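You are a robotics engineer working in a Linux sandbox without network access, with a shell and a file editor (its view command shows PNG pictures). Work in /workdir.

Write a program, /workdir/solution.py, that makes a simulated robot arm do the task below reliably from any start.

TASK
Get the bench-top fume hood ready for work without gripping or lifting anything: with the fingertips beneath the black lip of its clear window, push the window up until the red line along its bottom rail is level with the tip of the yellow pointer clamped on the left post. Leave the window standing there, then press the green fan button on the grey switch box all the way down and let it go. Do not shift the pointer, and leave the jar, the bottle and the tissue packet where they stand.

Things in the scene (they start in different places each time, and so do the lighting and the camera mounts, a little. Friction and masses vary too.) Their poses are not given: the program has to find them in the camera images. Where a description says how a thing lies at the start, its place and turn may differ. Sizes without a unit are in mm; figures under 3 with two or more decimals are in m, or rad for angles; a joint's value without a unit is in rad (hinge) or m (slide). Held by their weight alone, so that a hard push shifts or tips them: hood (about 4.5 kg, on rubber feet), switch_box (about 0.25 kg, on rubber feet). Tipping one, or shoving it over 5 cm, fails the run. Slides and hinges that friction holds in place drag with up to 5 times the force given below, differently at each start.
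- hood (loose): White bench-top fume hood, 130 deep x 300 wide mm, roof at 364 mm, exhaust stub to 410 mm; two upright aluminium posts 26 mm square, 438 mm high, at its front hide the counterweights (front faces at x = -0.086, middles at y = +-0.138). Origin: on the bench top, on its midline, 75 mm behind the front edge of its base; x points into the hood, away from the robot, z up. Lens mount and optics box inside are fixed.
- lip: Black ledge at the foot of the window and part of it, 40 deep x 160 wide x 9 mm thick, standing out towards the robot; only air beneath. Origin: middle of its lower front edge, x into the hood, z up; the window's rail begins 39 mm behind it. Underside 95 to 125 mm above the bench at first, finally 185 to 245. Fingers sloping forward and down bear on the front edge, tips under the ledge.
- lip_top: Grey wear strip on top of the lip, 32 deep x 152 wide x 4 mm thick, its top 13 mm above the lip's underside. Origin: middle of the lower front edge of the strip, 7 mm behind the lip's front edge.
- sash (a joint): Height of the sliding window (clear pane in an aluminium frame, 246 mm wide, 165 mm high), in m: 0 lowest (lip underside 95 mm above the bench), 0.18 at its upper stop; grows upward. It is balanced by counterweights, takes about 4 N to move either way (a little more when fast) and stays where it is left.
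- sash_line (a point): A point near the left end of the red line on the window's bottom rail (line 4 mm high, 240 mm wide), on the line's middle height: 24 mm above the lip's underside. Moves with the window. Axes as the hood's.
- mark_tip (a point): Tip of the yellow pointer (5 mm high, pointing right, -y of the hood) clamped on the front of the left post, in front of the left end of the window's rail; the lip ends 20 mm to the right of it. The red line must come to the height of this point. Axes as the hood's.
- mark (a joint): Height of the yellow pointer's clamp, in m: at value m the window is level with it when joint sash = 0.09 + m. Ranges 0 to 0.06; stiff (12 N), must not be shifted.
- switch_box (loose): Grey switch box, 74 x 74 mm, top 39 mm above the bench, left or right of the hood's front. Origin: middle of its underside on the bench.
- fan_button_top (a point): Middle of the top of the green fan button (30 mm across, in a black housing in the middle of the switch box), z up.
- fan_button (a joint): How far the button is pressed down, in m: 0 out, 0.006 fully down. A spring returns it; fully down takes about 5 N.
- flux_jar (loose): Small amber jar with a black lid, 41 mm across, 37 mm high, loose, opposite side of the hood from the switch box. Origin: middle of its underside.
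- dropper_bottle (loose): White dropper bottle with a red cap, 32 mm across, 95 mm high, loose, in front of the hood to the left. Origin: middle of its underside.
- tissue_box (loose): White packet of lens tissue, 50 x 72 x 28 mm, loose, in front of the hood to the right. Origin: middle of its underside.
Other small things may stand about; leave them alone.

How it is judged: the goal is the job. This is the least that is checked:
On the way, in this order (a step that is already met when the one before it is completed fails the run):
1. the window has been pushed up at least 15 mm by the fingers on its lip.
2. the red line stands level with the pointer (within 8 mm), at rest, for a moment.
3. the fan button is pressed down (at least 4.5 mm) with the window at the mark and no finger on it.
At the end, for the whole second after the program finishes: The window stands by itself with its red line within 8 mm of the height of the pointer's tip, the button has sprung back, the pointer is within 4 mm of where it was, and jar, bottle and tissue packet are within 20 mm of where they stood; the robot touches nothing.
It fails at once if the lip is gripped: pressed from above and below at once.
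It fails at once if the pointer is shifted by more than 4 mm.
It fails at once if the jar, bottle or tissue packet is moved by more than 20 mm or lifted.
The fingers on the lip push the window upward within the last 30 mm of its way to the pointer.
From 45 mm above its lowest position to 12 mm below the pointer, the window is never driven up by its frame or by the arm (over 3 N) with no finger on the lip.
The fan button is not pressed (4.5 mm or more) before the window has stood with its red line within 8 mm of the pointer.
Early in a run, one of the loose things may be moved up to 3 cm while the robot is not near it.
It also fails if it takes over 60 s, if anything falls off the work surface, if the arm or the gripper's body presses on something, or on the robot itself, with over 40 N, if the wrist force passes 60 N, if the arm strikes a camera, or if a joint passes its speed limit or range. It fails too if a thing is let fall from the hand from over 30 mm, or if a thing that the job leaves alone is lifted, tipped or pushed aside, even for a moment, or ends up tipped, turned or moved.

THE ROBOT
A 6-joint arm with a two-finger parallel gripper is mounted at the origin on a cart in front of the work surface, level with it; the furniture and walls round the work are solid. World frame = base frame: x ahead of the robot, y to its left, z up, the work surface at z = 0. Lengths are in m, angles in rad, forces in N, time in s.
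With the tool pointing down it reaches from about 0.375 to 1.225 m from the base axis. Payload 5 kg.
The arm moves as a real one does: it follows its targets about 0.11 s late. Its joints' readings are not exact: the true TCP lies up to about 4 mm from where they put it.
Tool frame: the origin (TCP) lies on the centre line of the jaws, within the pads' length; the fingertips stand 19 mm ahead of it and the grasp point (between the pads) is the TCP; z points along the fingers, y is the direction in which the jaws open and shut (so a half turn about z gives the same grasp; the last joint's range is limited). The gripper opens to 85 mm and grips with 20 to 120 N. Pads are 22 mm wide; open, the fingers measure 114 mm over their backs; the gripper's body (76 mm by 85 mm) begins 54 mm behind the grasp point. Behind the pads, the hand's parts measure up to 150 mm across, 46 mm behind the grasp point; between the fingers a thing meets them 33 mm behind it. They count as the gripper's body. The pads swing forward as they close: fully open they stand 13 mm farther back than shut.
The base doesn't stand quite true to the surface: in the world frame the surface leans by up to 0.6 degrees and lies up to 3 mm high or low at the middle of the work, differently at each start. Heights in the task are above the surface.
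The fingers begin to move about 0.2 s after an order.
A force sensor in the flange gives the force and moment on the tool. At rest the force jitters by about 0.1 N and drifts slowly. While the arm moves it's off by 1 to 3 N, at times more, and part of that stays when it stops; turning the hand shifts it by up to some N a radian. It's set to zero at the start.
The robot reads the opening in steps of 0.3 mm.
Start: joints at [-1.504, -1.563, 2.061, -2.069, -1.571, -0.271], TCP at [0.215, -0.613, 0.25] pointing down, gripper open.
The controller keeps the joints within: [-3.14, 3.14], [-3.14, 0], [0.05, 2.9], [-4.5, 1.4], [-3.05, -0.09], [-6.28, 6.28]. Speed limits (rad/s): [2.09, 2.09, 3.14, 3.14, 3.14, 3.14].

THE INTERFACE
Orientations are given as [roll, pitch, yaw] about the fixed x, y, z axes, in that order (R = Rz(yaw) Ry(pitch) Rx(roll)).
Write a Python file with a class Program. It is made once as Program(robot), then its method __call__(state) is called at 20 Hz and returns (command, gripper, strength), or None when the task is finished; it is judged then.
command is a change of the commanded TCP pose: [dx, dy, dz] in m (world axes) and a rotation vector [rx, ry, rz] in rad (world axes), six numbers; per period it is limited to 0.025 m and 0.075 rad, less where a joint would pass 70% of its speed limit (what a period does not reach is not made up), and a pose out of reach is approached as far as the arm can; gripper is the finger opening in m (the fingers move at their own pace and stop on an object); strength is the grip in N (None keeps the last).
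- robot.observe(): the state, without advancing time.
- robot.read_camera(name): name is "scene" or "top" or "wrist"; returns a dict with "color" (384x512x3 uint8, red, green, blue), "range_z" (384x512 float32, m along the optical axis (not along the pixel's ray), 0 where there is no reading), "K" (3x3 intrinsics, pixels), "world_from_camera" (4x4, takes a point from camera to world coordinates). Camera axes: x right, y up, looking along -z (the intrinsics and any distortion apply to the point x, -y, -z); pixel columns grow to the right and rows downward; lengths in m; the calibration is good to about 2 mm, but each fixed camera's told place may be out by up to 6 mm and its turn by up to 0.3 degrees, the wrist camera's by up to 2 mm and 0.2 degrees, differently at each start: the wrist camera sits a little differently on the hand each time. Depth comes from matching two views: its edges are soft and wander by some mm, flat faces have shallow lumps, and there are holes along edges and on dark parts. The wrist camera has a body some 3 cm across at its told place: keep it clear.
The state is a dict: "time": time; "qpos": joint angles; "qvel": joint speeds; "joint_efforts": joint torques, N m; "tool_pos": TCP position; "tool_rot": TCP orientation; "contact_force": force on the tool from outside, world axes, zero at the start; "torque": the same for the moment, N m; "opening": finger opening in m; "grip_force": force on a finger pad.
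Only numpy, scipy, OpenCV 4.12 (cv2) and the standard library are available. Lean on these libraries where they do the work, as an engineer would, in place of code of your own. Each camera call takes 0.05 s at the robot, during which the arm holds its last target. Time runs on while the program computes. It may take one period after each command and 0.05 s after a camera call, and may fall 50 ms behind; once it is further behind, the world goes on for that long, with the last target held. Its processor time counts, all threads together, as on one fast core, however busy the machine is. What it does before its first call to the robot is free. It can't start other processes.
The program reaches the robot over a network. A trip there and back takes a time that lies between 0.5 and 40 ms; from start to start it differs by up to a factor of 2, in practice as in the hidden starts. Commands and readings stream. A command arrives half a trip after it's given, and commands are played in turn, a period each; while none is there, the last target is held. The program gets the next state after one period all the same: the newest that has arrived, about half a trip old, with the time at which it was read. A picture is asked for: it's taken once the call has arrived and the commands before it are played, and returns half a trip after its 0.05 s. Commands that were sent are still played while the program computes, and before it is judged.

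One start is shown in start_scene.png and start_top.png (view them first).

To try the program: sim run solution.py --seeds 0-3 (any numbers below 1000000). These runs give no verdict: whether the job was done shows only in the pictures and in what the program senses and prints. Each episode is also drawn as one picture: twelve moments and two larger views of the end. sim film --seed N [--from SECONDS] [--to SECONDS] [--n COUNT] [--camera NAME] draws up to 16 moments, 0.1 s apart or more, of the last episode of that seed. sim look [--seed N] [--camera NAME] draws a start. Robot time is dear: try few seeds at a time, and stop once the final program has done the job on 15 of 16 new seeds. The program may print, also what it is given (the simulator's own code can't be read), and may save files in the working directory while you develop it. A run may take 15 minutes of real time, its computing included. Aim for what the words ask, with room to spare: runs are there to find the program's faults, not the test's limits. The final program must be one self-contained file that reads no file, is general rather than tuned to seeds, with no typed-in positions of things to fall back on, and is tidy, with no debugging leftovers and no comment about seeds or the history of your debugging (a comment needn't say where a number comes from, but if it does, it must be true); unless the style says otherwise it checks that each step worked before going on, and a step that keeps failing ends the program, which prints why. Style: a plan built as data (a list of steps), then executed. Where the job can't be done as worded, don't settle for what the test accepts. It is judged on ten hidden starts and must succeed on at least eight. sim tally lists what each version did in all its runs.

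View /workdir/start_scene.png

View /workdir/start_top.png

```bash
cd /workdir; ls -la; sim --help; sim run --help; sim look --help; sim film --help; nproc; python3 -c "import numpy, scipy, cv2; print(numpy.__version__, scipy.__version__, cv2.__version__)"; python3 -c "import matplotlib"
```

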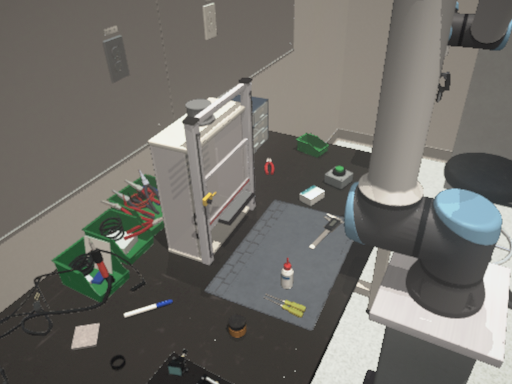

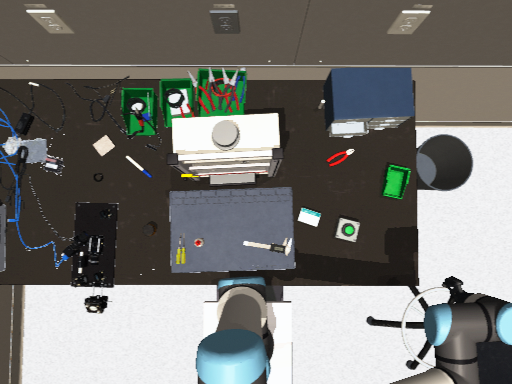

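```text
total 484
drwxr-xr-x  3 agent agent   4096 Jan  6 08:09 .
drwxr-xr-x 23 root  root    4096 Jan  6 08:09 ..
drwxr-xr-x  2 agent agent   4096 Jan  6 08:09 pics
-rw-r--r--  1 agent agent 223387 Jan  1  1970 start_scene.png
-rw-r--r--  1 agent agent 255707 Jan  1  1970 start_top.png
usage: sim [-h] {run,look,film,tally} ...

positional arguments:
  {run,look,film,tally}

options:
  -h, --help            show this help message and exit
usage: sim run [-h] [--seeds SEEDS] [--film] program

positional arguments:
  program

options:
  -h, --help     show this help message and exit
  --seeds SEEDS
  --film
usage: sim look [-h] [--seed SEED] [--camera CAMERA]

options:
  -h, --help       show this help message and exit
  --seed SEED
  --camera CAMERA
usage: sim film [-h] [--seed SEED] [--from START] [--to STOP] [--n N]
                [--camera CAMERA]

options:
  -h, --help       show this help message and exit
  --seed SEED
  --from START
  --to STOP
  --n N
  --camera CAMERA
4
2.3.5 1.16.1 4.12.0
Traceback (most recent call last):
  File "<string>", line 1, in <module>
    import matplotlib
ModuleNotFoundError: No module named 'matplotlib'
```

```bash
cd /workdir; mkdir -p data; cat > cap.py <<'E'
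import numpy as np, pickle, time, os
class Program:
    def __init__(s, robot):
        s.r=robot
    def __call__(s, st):
        d={n:s.r.read_camera(n) for n in ("scene","top","wrist")}
        d['state']=st
        n=len(os.listdir('/workdir/data'))
        pickle.dump(d,open(f'/workdir/data/start_{n}.pkl','wb'))
        print(st)
        for n in ("scene","top","wrist"): print(n,d[n]['K'],d[n]['world_from_camera'], d[n].keys())
        return None
E
sim run cap.py --seeds 0-3; ls data pics
```

```text
seed 0: ran (1.55 s)
  peaks (forces smoothed over 0.04 s; joint_speed as a share of its limit): {'wrist_N': 0.02, 'joint_speed': 0.0}
  printed:
    {'time': 0.0, 'qpos': array([-1.50400544, -1.5633029 ,  2.06121055, -2.06879798, -1.57080043,
           -0.27101431]), 'qvel': array([-1.40739541e-04, -1.46921357e-04, -1.36315221e-03, -3.95725715e-05,
           -1.92376069e-03,  2.15374584e-04]), 'joint_efforts': array([-1.80848528e-01, -4.17534320e+01, -4.15778428e+01, -4.14449294e+00,
           -7.87285205e-03,  2.19222012e-03]), 'tool_pos': array([ 0.21541031, -0.6132809 ,  0.25034117]), 'tool_rot': array([ 3.14156353e+00, -8.94734116e-05, -1.23299113e+00]), 'contact_force': array([0., 0., 0.]), 'torque': array([-3.11766288e-05, -4.38665128e-04,  2.65353098e-04]), 'grip_force': 0.0, 'opening': 0.085408}
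    scene [[432.22461984   0.         262.0643414 ]
     [  0.         432.22461984 187.11185532]
     [  0.           0.           1.        ]] [[-0.89539253  0.22265644 -0.38561162  0.02051376]
     [-0.44465697 -0.49281774  0.74793774  0.89577202]
     [-0.0235031   0.84116276  0.54027106  0.8329054 ]
     [ 0.          0.          0.          1.        ]] dict_keys(['color', 'range_z', 'K', 'world_from_camera'])
    top [[410.40466093   0.         254.00499437]
     [  0.         410.40466093 197.47613954]
     [  0.           0.           1.        ]] [[ 2.68653968e-03  9.98119269e-01 -6.12430167e-02  4.48569592e-01]
     [-9.99988265e-01  2.43457490e-03 -4.18842900e-03  5.57242222e-05]
     [-4.03145099e-03  6.12535503e-02  9.98114097e-01  1.49178672e+00]
     [ 0.00000000e+00  0.00000000e+00  0.00000000e+00  1.00000000e+00]] dict_keys(['color', 'range_z', 'K', 'world_from_camera'])
    wrist [[330.15088794   0.         260.2014071 ]
     [  0.         330.15088794 194.85188309]
     [  0.           0.           1.        ]] [[-0.94332098  0.31516216  0.10401128  0.22195636]
     [-0.33187367 -0.89358139 -0.3022783  -0.69902294]
     [-0.00232414 -0.31966406  0.94752809  0.37373291]
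     [ 0.          0.          0.          1.        ]] dict_keys(['color', 'range_z', 'K', 'world_from_camera'])
seed 1: ran (1.55 s)
  peaks (forces smoothed over 0.04 s; joint_speed as a share of its limit): {'wrist_N': 0.03, 'joint_speed': 0.0}
  printed:
    {'time': 0.0, 'qpos': array([-1.50399872, -1.56329671,  2.06120095, -2.0688045 , -1.57079879,
           -0.27099667]), 'qvel': array([-1.73710645e-04,  9.98701219e-05, -1.47608971e-05, -3.73456400e-04,
            1.60360827e-03,  5.65391443e-04]), 'joint_efforts': array([ 3.66477825e-01, -4.21765032e+01, -4.14495556e+01, -4.13205483e+00,
            1.54393657e-02,  5.05360734e-03]), 'tool_pos': array([ 0.21541537, -0.61328682,  0.25034404]), 'tool_rot': array([ 3.14156246e+00, -9.94794075e-05, -1.23300206e+00]), 'contact_force': array([0., 0., 0.]), 'torque': array([0.00508438, 0.00338939, 0.00191585]), 'grip_force': 0.0, 'opening': 0.085408}
    scene [[432.22461984   0.         262.0643414 ]
     [  0.         432.22461984 187.11185532]
     [  0.           0.           1.        ]] [[-0.87610856  0.26404085 -0.40338099  0.04340896]
     [-0.48210237 -0.47402886  0.7367998   0.91923262]
     [ 0.00333101  0.83998754  0.54259546  0.83108579]
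     [ 0.          0.          0.          1.        ]] dict_keys(['color', 'range_z', 'K', 'world_from_camera'])
    top [[410.40466093   0.         254.00499437]
     [  0.         410.40466093 197.47613954]
     [  0.           0.           1.        ]] [[-0.01925656  0.99940297 -0.02868619  0.46038145]
     [-0.99979341 -0.01906154  0.00705642 -0.00151868]
     [ 0.00650541  0.02881615  0.99956356  1.48494176]
     [ 0.          0.          0.          1.        ]] dict_keys(['color', 'range_z', 'K', 'world_from_camera'])
    wrist [[330.15088794   0.         260.2014071 ]
     [  0.         330.15088794 194.85188309]
     [  0.           0.           1.        ]] [[-0.94332093  0.31516232  0.10401128  0.22195683]
     [-0.33187382 -0.8935813  -0.3022784  -0.69902284]
     [-0.00232422 -0.31966416  0.94752806  0.37373331]
     [ 0.          0.          0.          1.        ]] dict_keys(['color', 'range_z', 'K', 'world_from_camera'])
seed 2: ran (1.56 s)
  peaks (forces smoothed over 0.04 s; joint_speed as a share of its limit): {'wrist_N': 0.03, 'joint_speed': 0.0}
  printed:
    {'time': 0.0, 'qpos': array([-1.50398966, -1.5632965 ,  2.06120541, -2.06879837, -1.57080598,
           -0.2709913 ]), 'qvel': array([-4.46602573e-04, -3.38014834e-04,  5.62509498e-04, -7.06339604e-06,
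            3.87555452e-04, -6.04255486e-04]), 'joint_efforts': array([-3.06975356e-01, -4.16715799e+01, -4.16064966e+01, -4.14735288e+00,
           -1.15050027e-02, -3.90103880e-03]), 'tool_pos': array([ 0.21541871, -0.61328094,  0.2503404 ]), 'tool_rot': array([ 3.14155842e+00, -8.71543658e-05, -1.23299836e+00]), 'contact_force': array([0., 0., 0.]), 'torque': array([-7.80509750e-05,  7.38649081e-04,  5.57010436e-04]), 'grip_force': 0.0, 'opening': 0.085408}
    scene [[432.22461984   0.         262.0643414 ]
     [  0.         432.22461984 187.11185532]
     [  0.           0.           1.        ]] [[-0.88033958  0.25726339 -0.39851948  0.01423275]
     [-0.47433661 -0.48213819  0.73657827  0.89429338]
     [-0.00264684  0.83747138  0.54647477  0.83849127]
     [ 0.          0.          0.          1.        ]] dict_keys(['color', 'range_z', 'K', 'world_from_camera'])
    top [[410.40466093   0.         254.00499437]
     [  0.         410.40466093 197.47613954]
     [  0.           0.           1.        ]] [[-0.02940723  0.99771887 -0.06076405  0.43169691]
     [-0.99950032 -0.03005571 -0.00978554 -0.0203543 ]
     [-0.01158953  0.06044593  0.99810419  1.51262302]
     [ 0.          0.          0.          1.        ]] dict_keys(['color', 'range_z', 'K', 'world_from_camera'])
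    wrist [[330.15088794   0.         260.2014071 ]
     [  0.         330.15088794 194.85188309]
     [  0.           0.           1.        ]] [[-0.94332102  0.31516206  0.10401117  0.22195867]
     [-0.33187354 -0.89358138 -0.30227848 -0.69902159]
     [-0.00232426 -0.3196642   0.94752805  0.37373294]
     [ 0.          0.          0.          1.        ]] dict_keys(['color', 'range_z', 'K', 'world_from_camera'])
seed 3: ran (1.52 s)
  peaks (forces smoothed over 0.04 s; joint_speed as a share of its limit): {'wrist_N': 0.03, 'joint_speed': 0.0}
  printed:
    {'time': 0.0, 'qpos': array([-1.50399623, -1.56329775,  2.0611986 , -2.06879926, -1.57078971,
           -0.27100029]), 'qvel': array([-0.0001168 ,  0.0006598 ,  0.00019478,  0.00022072,  0.00041134,
           -0.00050857]), 'joint_efforts': array([-4.93209105e-01, -4.20182689e+01, -4.15044770e+01, -4.13138792e+00,
           -2.50654656e-02, -7.39656118e-04]), 'tool_pos': array([ 0.21541934, -0.6132859 ,  0.25034552]), 'tool_rot': array([ 3.14157170e+00, -1.00131092e-04, -1.23299594e+00]), 'contact_force': array([0., 0., 0.]), 'torque': array([-0.00400265,  0.00062692,  0.00305132]), 'grip_force': 0.0, 'opening': 0.085408}
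    scene [[432.22461984   0.         262.0643414 ]
     [  0.         432.22461984 187.11185532]
     [  0.           0.           1.        ]] [[-0.87434074  0.26645612 -0.40562225  0.0169669 ]
     [-0.48522757 -0.46432357  0.74091688  0.90936521]
     [ 0.00908187  0.84463291  0.53526887  0.83328967]
     [ 0.          0.          0.          1.        ]] dict_keys(['color', 'range_z', 'K', 'world_from_camera'])
    top [[410.40466093   0.         254.00499437]
     [  0.         410.40466093 197.47613954]
     [  0.           0.           1.        ]] [[-0.01247311  0.99842482 -0.05470191  0.43465082]
     [-0.99990406 -0.01278376 -0.00533277 -0.01462081]
     [-0.00602366  0.05463015  0.99848849  1.50519206]
     [ 0.          0.          0.          1.        ]] dict_keys(['color', 'range_z', 'K', 'world_from_camera'])
    wrist [[330.15088794   0.         260.2014071 ]
     [  0.         330.15088794 194.85188309]
     [  0.           0.           1.        ]] [[-0.94332105  0.31516193  0.10401136  0.22195717]
     [-0.33187347 -0.89358144 -0.30227835 -0.69902263]
     [-0.00232401 -0.31966414  0.94752807  0.37373334]
     [ 0.          0.          0.          1.        ]] dict_keys(['color', 'range_z', 'K', 'world_from_camera'])
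4 run
data:
start_0.pkl
start_1.pkl
start_2.pkl
start_3.pkl

pics:
```

```bash
cd /workdir; cat > v.py <<'E'
import pickle,numpy as np,cv2
def cloud(f):
    z=f['range_z'];K=f['K'];v,u=np.mgrid[:z.shape[0],:z.shape[1]]
    p=np.stack([(u-K[0,2])/K[0,0]*z,-(v-K[1,2])/K[1,1]*z,-z],-1)
    T=f['world_from_camera'];return p@T[:3,:3].T+T[:3,3]
def hmap(f,lo=-0.02,hi=0.46):
    P=cloud(f);h=np.clip((P[...,2]-lo)/(hi-lo),0,1)*255
    im=cv2.applyColorMap(h.astype(np.uint8),cv2.COLORMAP_TURBO);im[f['range_z']==0]=0;return im
if __name__=='__main__':
  for cam,sl in(('top',np.s_[70:300,120:400]),('scene',np.s_[70:350,120:400])):
    rows=[]
    for i in range(4):
        d=pickle.load(open(f'data/start_{i}.pkl','rb'))
        f=d[cam]
        rows.append(np.vstack([f['color'][...,::-1][sl],hmap(f)[sl]]))
    cv2.imwrite(f'pics/{cam}.png',cv2.resize(np.hstack(rows),None,fx=1.7,fy=1.7,interpolation=cv2.INTER_NEAREST))
  cv2.imwrite('pics/w.png',d['wrist']['color'][...,::-1])
E
python3 v.py; ls pics; ls
```

View /workdir/pics/top.png

View /workdir/pics/scene.png

View /workdir/pics/w.png

```text
scene.png
top.png
w.png
cap.py
data
pics
start_scene.png
start_top.png
v.py
```

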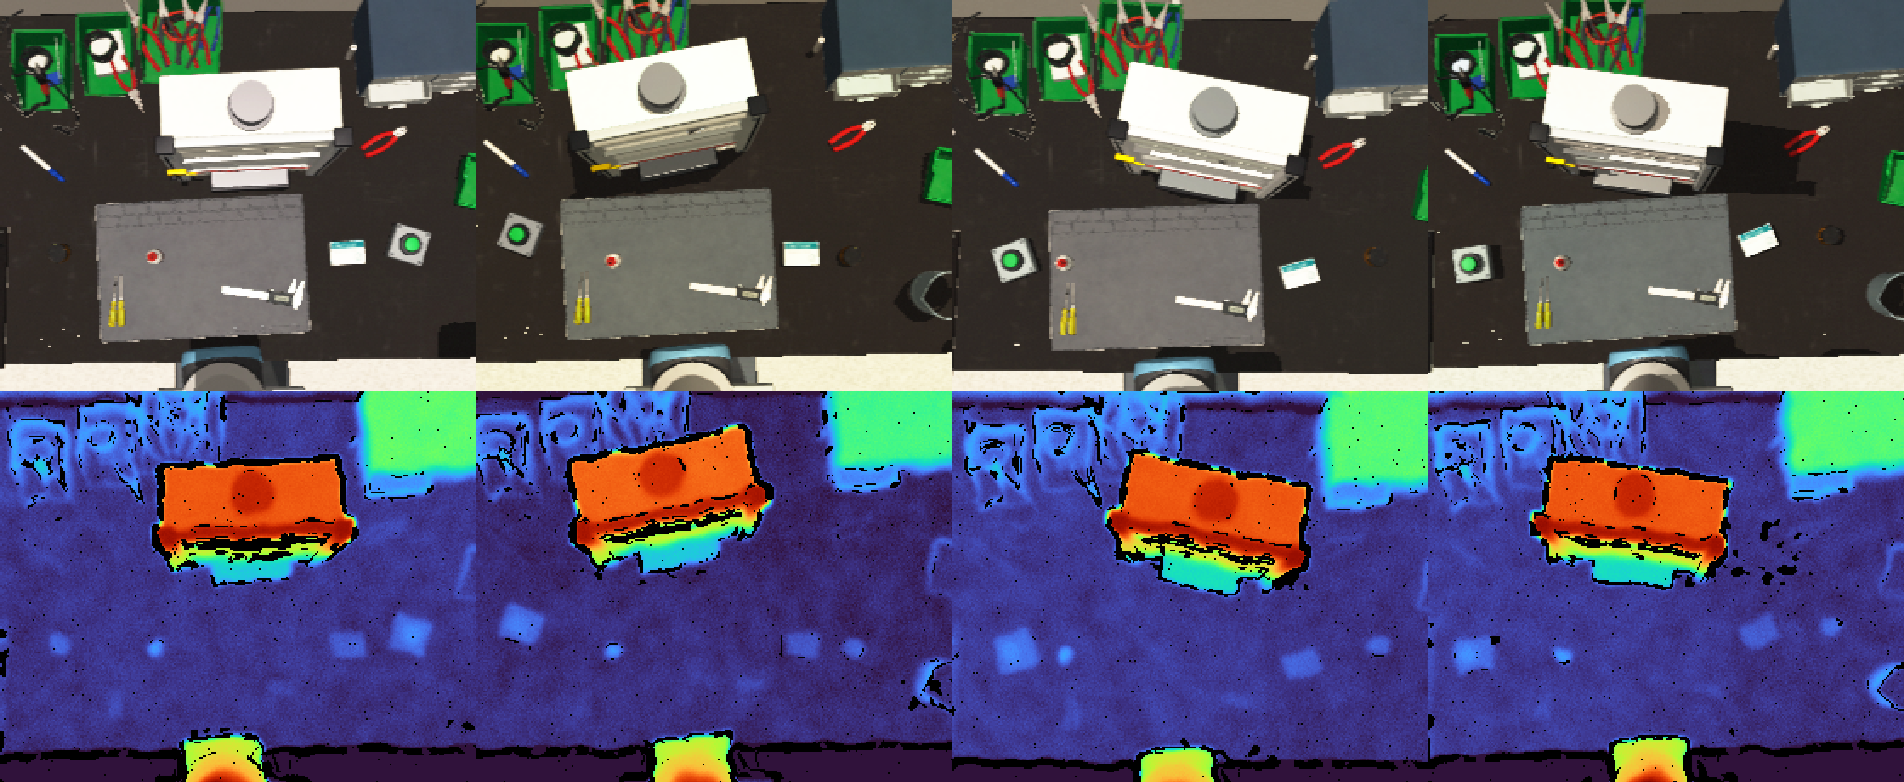

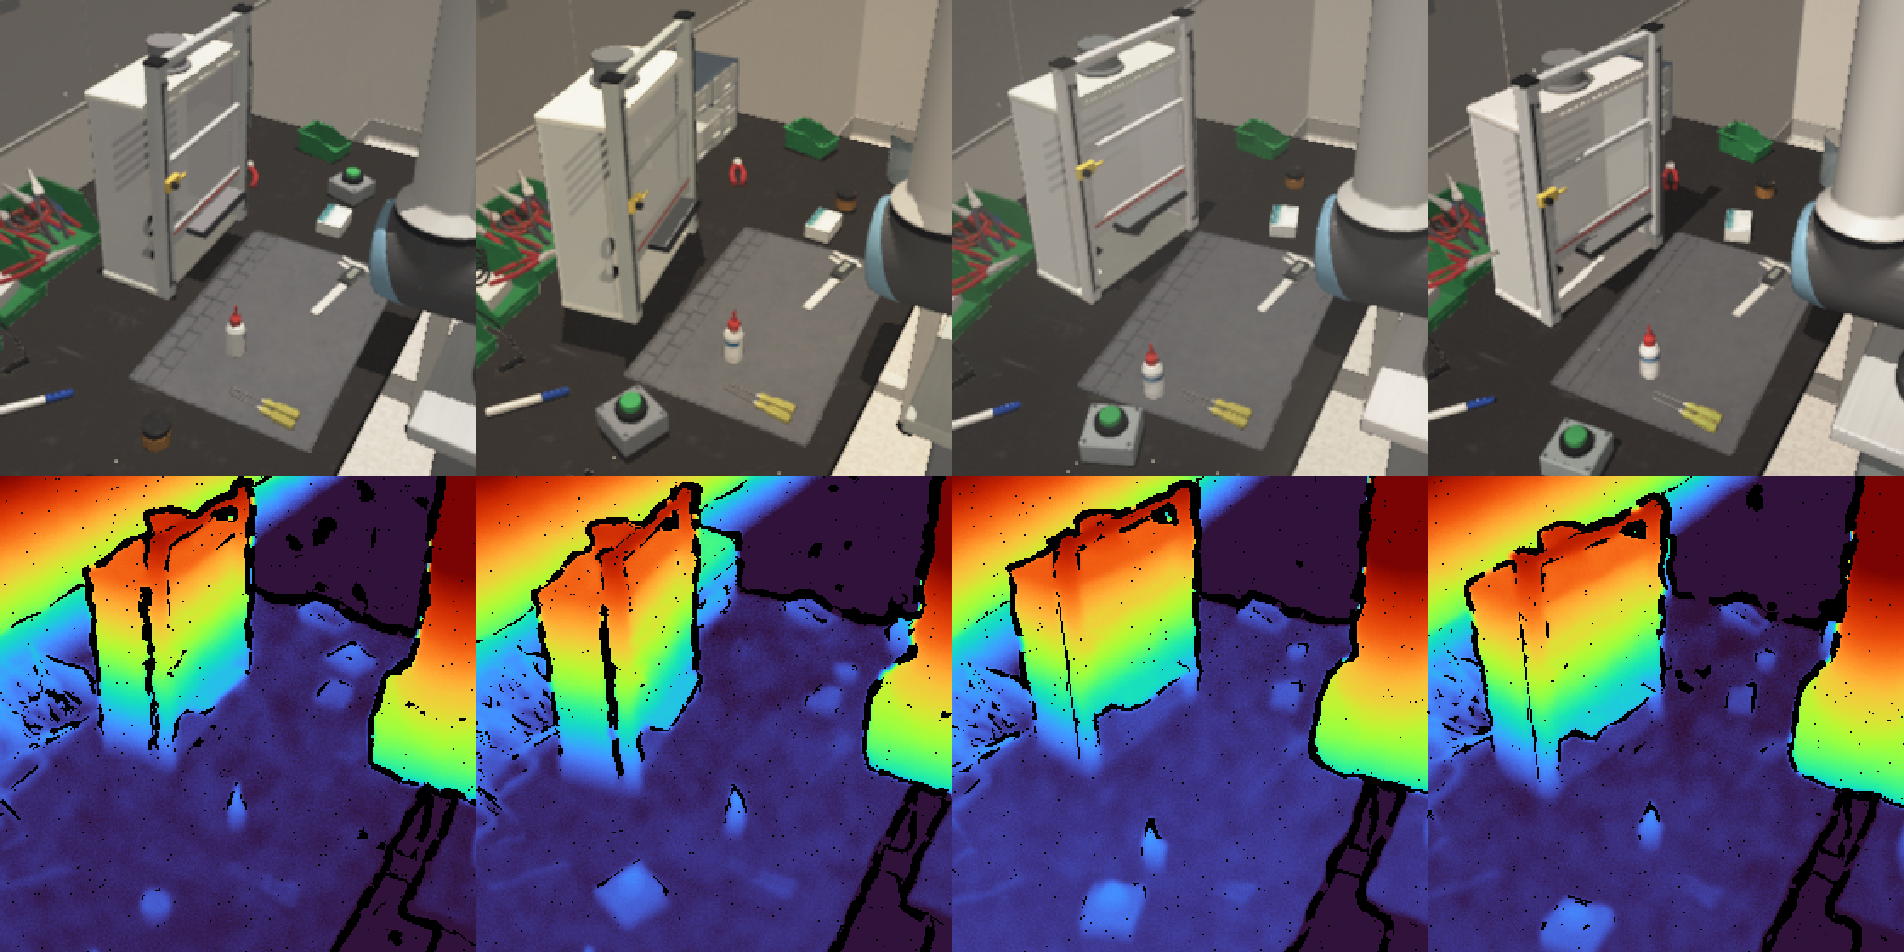

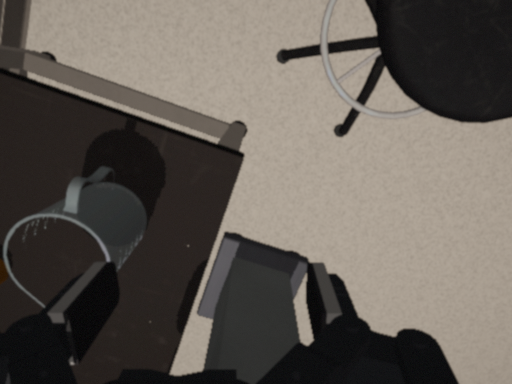

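```bash
cd /workdir; cat > a.py <<'E'
import pickle,numpy as np,cv2
from v import *
from scipy.spatial.transform import Rotation as Ro
np.set_printoptions(precision=4,suppress=True)
def dh(q,d1,a2,a3,d4,d5,d6):
    T=np.eye(4);out=[]
    for t,d,a,al in zip(q,[d1,0,0,d4,d5,d6],[0,a2,a3,0,0,0],[np.pi/2,0,0,np.pi/2,-np.pi/2,0]):
        c,s,ca,sa=np.cos(t),np.sin(t),np.cos(al),np.sin(al)
        T=T@np.array([[c,-s*ca,s*sa,a*c],[s,c*ca,-c*sa,a*s],[0,sa,ca,d],[0,0,0,1]]);out.append(T)
    return out
for i in range(4):
    d=pickle.load(open(f'data/start_{i}.pkl','rb'))
    st=d['state']
    if i==0:
        for T in dh(st['qpos'],0.1807,-0.6127,-0.57155,0.17415,0.11985,0.11655):print(T[:3,3])
        print(T); R=Ro.from_euler('xyz',st['tool_rot']).as_matrix();print(R)
        W=np.eye(4);W[:3,:3]=R;W[:3,3]=st['tool_pos']
        print(np.linalg.inv(W)@d['wrist']['world_from_camera'])
    P=cloud(d['top']);ok=d['top']['range_z']>0
    m=ok&(abs(P[...,2]-.364)<.012)&(P[...,0]>.4)&(P[...,0]<.85)&(abs(P[...,1])<.3)
    print(cv2.minAreaRect(P[m][:,:2].astype(np.float32)), np.median(P[m][:,2]))
    hsv=cv2.cvtColor(d['top']['color'],cv2.COLOR_RGB2HSV)
    g=(hsv[...,0]>50)&(hsv[...,0]<85)&(hsv[...,1]>100)&(hsv[...,2]>100)&ok&(P[...,0]<.55)&(abs(P[...,1])<.5)
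    print('green',np.median(P[g],0),g.sum(),np.median(hsv[g],0))
    g=(hsv[...,0]>15)&(hsv[...,0]<35)&(hsv[...,1]>100)&(hsv[...,2]>100)&ok&(P[...,0]>.45)&(abs(P[...,1])<.3)
    print('yel',np.median(P[g],0),g.sum(),np.median(hsv[g],0))
    g=ok&(P[...,2]>.05)&(P[...,2]<.12)&(P[...,0]<.45)&(P[...,0]>.25)&(abs(P[...,1])<.3)
    print('bottle',np.median(P[g],0),g.sum())
E
python3 a.py
```

```bash
cd /workdir; sim look --seed 5; sim look --seed 5 --camera foo; ls pics
```

```text
[0.     0.     0.1807]
[-0.0003  0.0046  0.7934]
[-0.0338  0.5056  0.5204]
[-0.2076  0.494   0.5204]
[-0.2156  0.6136  0.5204]
[-0.2156  0.6136  0.4039]
[[ 0.9435  0.3314 -0.     -0.2156]
 [ 0.3314 -0.9435  0.0001  0.6136]
 [ 0.     -0.0001 -1.      0.4039]
 [ 0.      0.      0.      1.    ]]
[[ 0.3314 -0.9435  0.    ]
 [-0.9435 -0.3314 -0.0001]
 [ 0.0001  0.     -1.    ]]
[[ 0.0005  0.9475  0.3198  0.0831]
 [ 1.     -0.0012  0.0021  0.0222]
 [ 0.0023  0.3198 -0.9475 -0.1234]
 [ 0.      0.      0.      1.    ]]
((0.6689355969429016, -0.05374354124069214), (0.14148801565170288, 0.30612871050834656), 0.9958119988441467) 0.36722633798434867
green [ 0.4543 -0.3842  0.0626] 60 [ 67.  187.5 231.5]
yel [0.8466 0.0881 0.0499] 70 [ 28.  168.5 120. ]
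bottle [0.4329 0.144  0.0639] 46
((0.6902204751968384, 0.0540938526391983), (0.13800829648971558, 0.30212417244911194), 10.734501838684082) 0.35916013846941963
green [0.4724 0.3644 0.0486] 108 [ 65.  206.  189.5]
yel [0.5973 0.1675 0.2095] 66 [ 24. 193. 142.]
bottle [0.4201 0.1755 0.0626] 39
((0.6792368292808533, -0.040887877345085144), (0.3148144483566284, 0.14152614772319794), 78.39645385742188) 0.3678114778734666
green [0.4499 0.3513 0.0614] 73 [ 66. 188. 204.]
yel [0.8573 0.1009 0.0472] 67 [ 29. 168. 135.]
bottle [0.4381 0.2401 0.0708] 40
((0.6699142456054688, 0.020756572484970093), (0.30040064454078674, 0.14096511900424957), 81.2081527709961) 0.36803904490896655
green [0.4378 0.3863 0.064 ] 66 [ 65.  162.5 224.5]
yel [0.6189 0.1649 0.2447] 56 [ 26.  255.  166.5]
bottle [0.4284 0.1917 0.0664] 53
```

```text
picture: /workdir/pics/look_1.png
look_1.png
scene.png
top.png
w.png
refused: cameras: scene, top, wrist
```

```bash
cd /workdir; cat > kin.py <<'E'
import numpy as np
from scipy.spatial.transform import Rotation as Ro
from scipy.optimize import least_squares
np.set_printoptions(precision=3,suppress=True,linewidth=160)
D=[0.1807,0,0,0.17415,0.11985,0.11655];A=[0,-0.6127,-0.57155,0,0,0];AL=[np.pi/2,0,0,np.pi/2,-np.pi/2,0]
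TOOL=np.array([[0,1,0,0],[-1,0,0,0],[0,0,1,0.1536],[0,0,0,1.]])
def frames(q):
    T=np.diag([-1.,-1,1,1]);out=[]
    for t,d,a,al in zip(q,D,A,AL):
        c,s,ca,sa=np.cos(t),np.sin(t),np.cos(al),np.sin(al)
        T=T@np.array([[c,-s*ca,s*sa,a*c],[s,c*ca,-c*sa,a*s],[0,sa,ca,d],[0,0,0,1]]);out.append(T)
    out.append(T@TOOL);return out
def ik(p,R,q0):
    def f(q):
        T=frames(q)[-1];return np.r_[T[:3,3]-p,0.3*Ro.from_matrix(R.T@T[:3,:3]).as_rotvec()]
    r=least_squares(f,q0);return r.x,r.cost
def rot(yaw,slope):
    z=np.array([np.cos(slope)*np.cos(yaw),np.cos(slope)*np.sin(yaw),-np.sin(slope)])
    y=np.array([np.sin(yaw),-np.cos(yaw),0]);return np.c_[np.cross(y,z),y,z]
def caps(q):
    F=frames(q);o=[f[:3,3] for f in F];n=F[0][:3,2];z4=F[3][:3,2];z5=F[4][:3,2];R=F[6][:3,:3]
    return dict(base=(np.array([0,0,0.]),np.array([0,0,.21]),.095),
     sh=(o[0]+.046*n,o[0]+.206*n,.078),up=(o[0]+.176*n,o[1]+.176*n,.062),
     fore=(o[1]+.039*n,o[2]+.039*n,.046),w1=(o[2]+.009*n,o[2]+.169*n,.048),
     w2=(o[3]-.03*z4,o[3]+.13*z4,.048),w3=(o[4]-.01*z5,o[4]+.1*z5,.048),
     grip=(o[5],o[6]-.08*z5,.045),cam=(o[6]+R@[.083,.022,-.123],o[6]+R@[.083,.022,-.124],.025))
def seg(a,b):
    t=np.linspace(0,1,40)[:,None];P=a[0]+t*(a[1]-a[0]);Q=b[0]+t*(b[1]-b[0])
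    return np.linalg.norm(P[:,None]-Q[None],axis=2).min()-a[2]-b[2]
def clear(q):
    c=caps(q);r={}
    for a in('base','sh','up'):
        for b in('w1','w2','w3','grip','cam')+(('fore',) if a!='up' else ()): r[a+'-'+b]=seg(c[a],c[b])
    for b in('grip','cam'): r['fore-'+b]=seg(c['fore'],c[b])
    k=min(r,key=r.get)
    low=min(min(c[b][0][2],c[b][1][2])-c[b][2] for b in('w1','w2','w3','fore'))
    return k,round(r[k],3),round(low,3)
if __name__=='__main__':
  for sl in(20,30,35,40,45,50):
    for x,y,yaw in((.55,0,0),(.53,.07,12),(.53,-.07,-12),(.53,.07,-12),(.53,-.07,12),(.48,0,0)):
      for z in(.065,.25):
        q,c=ik(np.array([x,y,z]),rot(np.radians(yaw),np.radians(sl)),[-.5,-1.5,2.6,-3.5,-1.9,-.3])
        print(sl,x,y,yaw,z,q,c<1e-10,clear(q))
E
python3 kin.py; python3 -c "
import pickle,numpy as np
from v import *
d=pickle.load(open('data/start_3.pkl','rb'));z=d['wrist']['range_z'];print(z[z>0].min());
cv2.imwrite('pics/w.png',cv2.applyColorMap(np.clip(z*500,0,255).astype(np.uint8),cv2.COLORMAP_TURBO))"
```

View /workdir/pics/w.png

View /workdir/pics/look_1.png

```text
20 0.55 0 0 0.065 [-0.629 -0.593  2.753 -4.879 -0.985 -0.244] True ('up-w3', np.float64(0.037), np.float64(-0.027))
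20 0.55 0 0 0.25 [-0.629 -1.468  2.814 -4.064 -0.985 -0.244] True ('base-w1', np.float64(0.049), np.float64(0.158))
20 0.53 0.07 12 0.065 [-0.604  1.863  3.492 -8.01  -0.819 -0.347] True ('base-fore', np.float64(-0.032), np.float64(-0.452))
20 0.53 0.07 12 0.25 [-0.604 -1.516  2.853 -3.991 -0.819 -0.347] True ('base-w1', np.float64(0.025), np.float64(0.162))
20 0.53 -0.07 -12 0.065 [-0.726 -0.551  2.773 -4.966 -1.088 -0.192] True ('up-w3', np.float64(0.019), np.float64(-0.029))
20 0.53 -0.07 -12 0.25 [-0.726 -1.479  2.839 -4.106 -1.088 -0.192] True ('base-w1', np.float64(0.034), np.float64(0.156))
20 0.53 0.07 -12 0.065 [-0.191 -0.629  2.718 -4.882 -1.588  0.006] True ('up-w3', np.float64(0.05), np.float64(-0.031))
20 0.53 0.07 -12 0.25 [-0.191 -1.429  2.778 -4.141 -1.588  0.006] True ('base-w1', np.float64(0.07), np.float64(0.154))
20 0.53 -0.07 12 0.065 [-1.014  1.765  3.467 -7.556 -0.488 -0.756] True ('base-fore', np.float64(-0.028), np.float64(-0.466))
20 0.53 -0.07 12 0.25 [-1.014 -1.644  2.838 -3.516 -0.488 -0.756] True ('sh-w2', np.float64(0.03), np.float64(0.192))
20 0.48 0 0 0.065 [-0.879 -0.193  2.892 -5.322 -0.762 -0.392] True ('up-w2', np.float64(-0.067), np.float64(-0.021))
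20 0.48 0 0 0.25 [-0.879 -1.676  2.983 -3.93  -0.762 -0.392] True ('base-w1', np.float64(-0.053), np.float64(0.164))
30 0.55 0 0 0.065 [-0.584 -0.817  2.79  -4.509 -1.073 -0.319] True ('base-w1', np.float64(0.053), np.float64(0.029))
30 0.55 0 0 0.25 [-0.584 -1.698  2.77  -3.608 -1.073 -0.319] True ('base-w1', np.float64(0.067), np.float64(0.214))
30 0.53 0.07 12 0.065 [-0.544 -0.788  2.831 -4.514 -0.937 -0.439] True ('base-w1', np.float64(0.029), np.float64(0.035))
30 0.53 0.07 12 0.25 [-0.544 -1.771  2.801 -3.502 -0.937 -0.439] True ('base-w1', np.float64(0.048), np.float64(0.22))
30 0.53 -0.07 -12 0.065 [-0.686 -0.779  2.812 -4.598 -1.163 -0.252] True ('base-w1', np.float64(0.039), np.float64(0.026))
30 0.53 -0.07 -12 0.25 [-0.686 -1.722  2.794 -3.637 -1.163 -0.252] True ('base-w1', np.float64(0.053), np.float64(0.211))
30 0.53 0.07 -12 0.065 [-0.193 -0.824  2.759 -4.552 -1.585  0.008] True ('up-w3', np.float64(0.068), np.float64(0.022))
30 0.53 0.07 -12 0.25 [-0.193 -1.643  2.747 -3.722 -1.585  0.008] True ('base-w1', np.float64(0.082), np.float64(0.207))
30 0.53 -0.07 12 0.065 [-0.943 -0.919  2.841 -4.106 -0.658 -0.844] True ('base-w1', np.float64(0.032), np.float64(0.066))
30 0.53 -0.07 12 0.25 [-0.943 -1.861  2.772 -3.094 -0.658 -0.844] True ('base-w1', np.float64(0.062), np.float64(0.251))
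30 0.48 0 0 0.065 [-0.786  1.775  3.337 -7.568 -0.911 -0.464] True ('base-fore', np.float64(-0.079), np.float64(-0.465))
30 0.48 0 0 0.25 [-0.786 -2.022  2.9   -3.335 -0.911 -0.464] True ('base-w1', np.float64(-0.015), np.float64(0.221))
35 0.55 0 0 0.065 [-0.558 -0.945  2.793 -4.3   -1.122 -0.344] True ('base-w1', np.float64(0.06), np.float64(0.056))
35 0.55 0 0 0.25 [-0.558 -1.778  2.737 -3.41  -1.122 -0.344] True ('base-w1', np.float64(0.084), np.float64(0.241))
35 0.53 0.07 12 0.065 [-0.511 -0.934  2.833 -4.291 -1.    -0.466] True ('base-w1', np.float64(0.037), np.float64(0.062))
35 0.53 0.07 12 0.25 [-0.511 -1.851  2.764 -3.305 -1.    -0.466] True ('base-w1', np.float64(0.067), np.float64(0.247))
35 0.53 -0.07 -12 0.065 [-0.663 -0.914  2.816 -4.382 -1.203 -0.273] True ('base-w1', np.float64(0.045), np.float64(0.054))
35 0.53 -0.07 -12 0.25 [-0.663 -1.805  2.759 -3.434 -1.203 -0.273] True ('base-w1', np.float64(0.07), np.float64(0.239))
35 0.53 0.07 -12 0.065 [-0.194 -0.937  2.766 -4.361 -1.584  0.009] True ('base-w1', np.float64(0.074), np.float64(0.049))
35 0.53 0.07 -12 0.25 [-0.194 -1.726  2.721 -3.525 -1.584  0.009] True ('base-w1', np.float64(0.094), np.float64(0.234))
35 0.53 -0.07 12 0.065 [-0.902 -1.062  2.834 -3.907 -0.746 -0.86 ] True ('sh-w2', np.float64(0.038), np.float64(0.092))
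35 0.53 -0.07 12 0.25 [-0.902 -1.916  2.732 -2.951 -0.746 -0.86 ] True ('base-w1', np.float64(0.083), np.float64(0.277))
35 0.48 0 0 0.065 [-0.738 -0.711  2.953 -4.625 -0.987 -0.481] True ('base-w1', np.float64(-0.034), np.float64(0.063))
35 0.48 0 0 0.25 [-0.738 -2.092  2.853 -3.145 -0.987 -0.481] True ('base-w1', np.float64(0.011), np.float64(0.248))
40 0.55 0 0 0.065 [-0.532 -1.071  2.785 -4.084 -1.171 -0.362] True ('base-w1', np.float64(0.069), np.float64(0.083))
40 0.55 0 0 0.25 [-0.532 -1.834  2.698 -3.233 -1.171 -0.362] True ('base-w1', np.float64(0.105), np.float64(0.268))
40 0.53 0.07 12 0.065 [-0.476 -1.077  2.823 -4.062 -1.064 -0.484] True ('base-w1', np.float64(0.048), np.float64(0.089))
40 0.53 0.07 12 0.25 [-0.476 -1.903  2.722 -3.135 -1.064 -0.484] True ('base-w1', np.float64(0.089), np.float64(0.274))
40 0.53 -0.07 -12 0.065 [-0.641 -1.049  2.81  -4.157 -1.245 -0.287] True ('base-w1', np.float64(0.055), np.float64(0.081))
40 0.53 -0.07 -12 0.25 [-0.641 -1.864  2.72  -3.252 -1.245 -0.287] True ('base-w1', np.float64(0.091), np.float64(0.266))
40 0.53 0.07 -12 0.065 [-0.194 -1.051  2.765 -4.158 -1.582  0.01 ] True ('base-w1', np.float64(0.08), np.float64(0.076))
40 0.53 0.07 -12 0.25 [-0.194 -1.791  2.688 -3.341 -1.582  0.01 ] True ('base-w1', np.float64(0.111), np.float64(0.261))
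40 0.53 -0.07 12 0.065 [-0.859 -1.191  2.817 -3.718 -0.835 -0.863] True ('sh-w2', np.float64(0.044), np.float64(0.116))
40 0.53 -0.07 12 0.25 [-0.859 -1.948  2.69  -2.834 -0.835 -0.863] True ('base-w1', np.float64(0.106), np.float64(0.301))
40 0.48 0 0 0.065 [-0.692 -0.949  2.943 -4.308 -1.06  -0.489] True ('base-w1', np.float64(-0.021), np.float64(0.089))
40 0.48 0 0 0.25 [-0.692 -2.126  2.805 -2.992 -1.06  -0.489] True ('base-w1', np.float64(0.037), np.float64(0.274))
45 0.55 0 0 0.065 [-0.507 -1.186  2.768 -3.871 -1.221 -0.374] True ('sh-w2', np.float64(0.076), np.float64(0.109))
45 0.55 0 0 0.25 [-0.507 -1.87   2.655 -3.074 -1.221 -0.374] True ('base-fore', np.float64(0.128), np.float64(0.294))
45 0.53 0.07 12 0.065 [-0.442 -1.205  2.803 -3.841 -1.128 -0.494] True ('sh-w2', np.float64(0.055), np.float64(0.115))
45 0.53 0.07 12 0.25 [-0.442 -1.933  2.677 -2.987 -1.128 -0.494] True ('base-w1', np.float64(0.114), np.float64(0.3))
45 0.53 -0.07 -12 0.065 [-0.618 -1.174  2.794 -3.933 -1.286 -0.297] True ('sh-w2', np.float64(0.063), np.float64(0.107))
45 0.53 -0.07 -12 0.25 [-0.618 -1.902  2.677 -3.089 -1.286 -0.297] True ('base-w1', np.float64(0.114), np.float64(0.292))
45 0.53 0.07 -12 0.065 [-0.195 -1.161  2.755 -3.951 -1.581  0.01 ] True ('sh-w2', np.float64(0.086), np.float64(0.102))
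45 0.53 0.07 -12 0.25 [-0.195 -1.838  2.652 -3.17  -1.581  0.01 ] True ('fore-grip', np.float64(0.123), np.float64(0.287))
45 0.53 -0.07 12 0.065 [-0.814 -1.297  2.792 -3.545 -0.923 -0.859] True ('sh-w2', np.float64(0.057), np.float64(0.137))
45 0.53 -0.07 12 0.25 [-0.814 -1.962  2.647 -2.735 -0.923 -0.859] True ('base-fore', np.float64(0.13), np.float64(0.322))
45 0.48 0 0 0.065 [-0.647 -1.161  2.92  -4.004 -1.131 -0.49 ] True ('sh-w2', np.float64(-0.011), np.float64(0.115))
45 0.48 0 0 0.25 [-0.647 -2.137  2.756 -2.863 -1.131 -0.49 ] True ('base-w1', np.float64(0.065), np.float64(0.3))
50 0.55 0 0 0.065 [-0.481 -1.284  2.742 -3.669 -1.269 -0.38 ] True ('sh-w2', np.float64(0.087), np.float64(0.135))
50 0.55 0 0 0.25 [-0.481 -1.89   2.61  -2.931 -1.269 -0.38 ] True ('fore-grip', np.float64(0.145), np.float64(0.32))
50 0.53 0.07 12 0.065 [-0.408 -1.31   2.775 -3.636 -1.189 -0.499] True ('sh-w2', np.float64(0.067), np.float64(0.139))
50 0.53 0.07 12 0.25 [-0.408 -1.946  2.631 -2.855 -1.189 -0.499] True ('base-fore', np.float64(0.139), np.float64(0.324))
50 0.53 -0.07 -12 0.065 [-0.596 -1.282  2.769 -3.719 -1.326 -0.302] True ('sh-w2', np.float64(0.073), np.float64(0.132))
50 0.53 -0.07 -12 0.25 [-0.596 -1.922  2.632 -2.941 -1.326 -0.302] True ('base-fore', np.float64(0.138), np.float64(0.317))
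50 0.53 0.07 -12 0.065 [-0.196 -1.26   2.737 -3.746 -1.58   0.01 ] True ('sh-w2', np.float64(0.092), np.float64(0.128))
50 0.53 0.07 -12 0.25 [-0.196 -1.87   2.612 -3.011 -1.58   0.01 ] True ('fore-grip', np.float64(0.123), np.float64(0.313))
50 0.53 -0.07 12 0.065 [-0.769 -1.38   2.761 -3.389 -1.008 -0.85 ] True ('sh-w2', np.float64(0.073), np.float64(0.147))
50 0.53 -0.07 12 0.25 [-0.769 -1.964  2.603 -2.647 -1.008 -0.85 ] True ('base-fore', np.float64(0.153), np.float64(0.332))
50 0.48 0 0 0.065 [-0.605 -1.328  2.888 -3.735 -1.197 -0.487] True ('sh-w2', np.float64(0.003), np.float64(0.139))
50 0.48 0 0 0.25 [-0.605 -2.133  2.707 -2.749 -1.197 -0.487] True ('base-w1', np.float64(0.093), np.float64(0.324))
0.07610782
```

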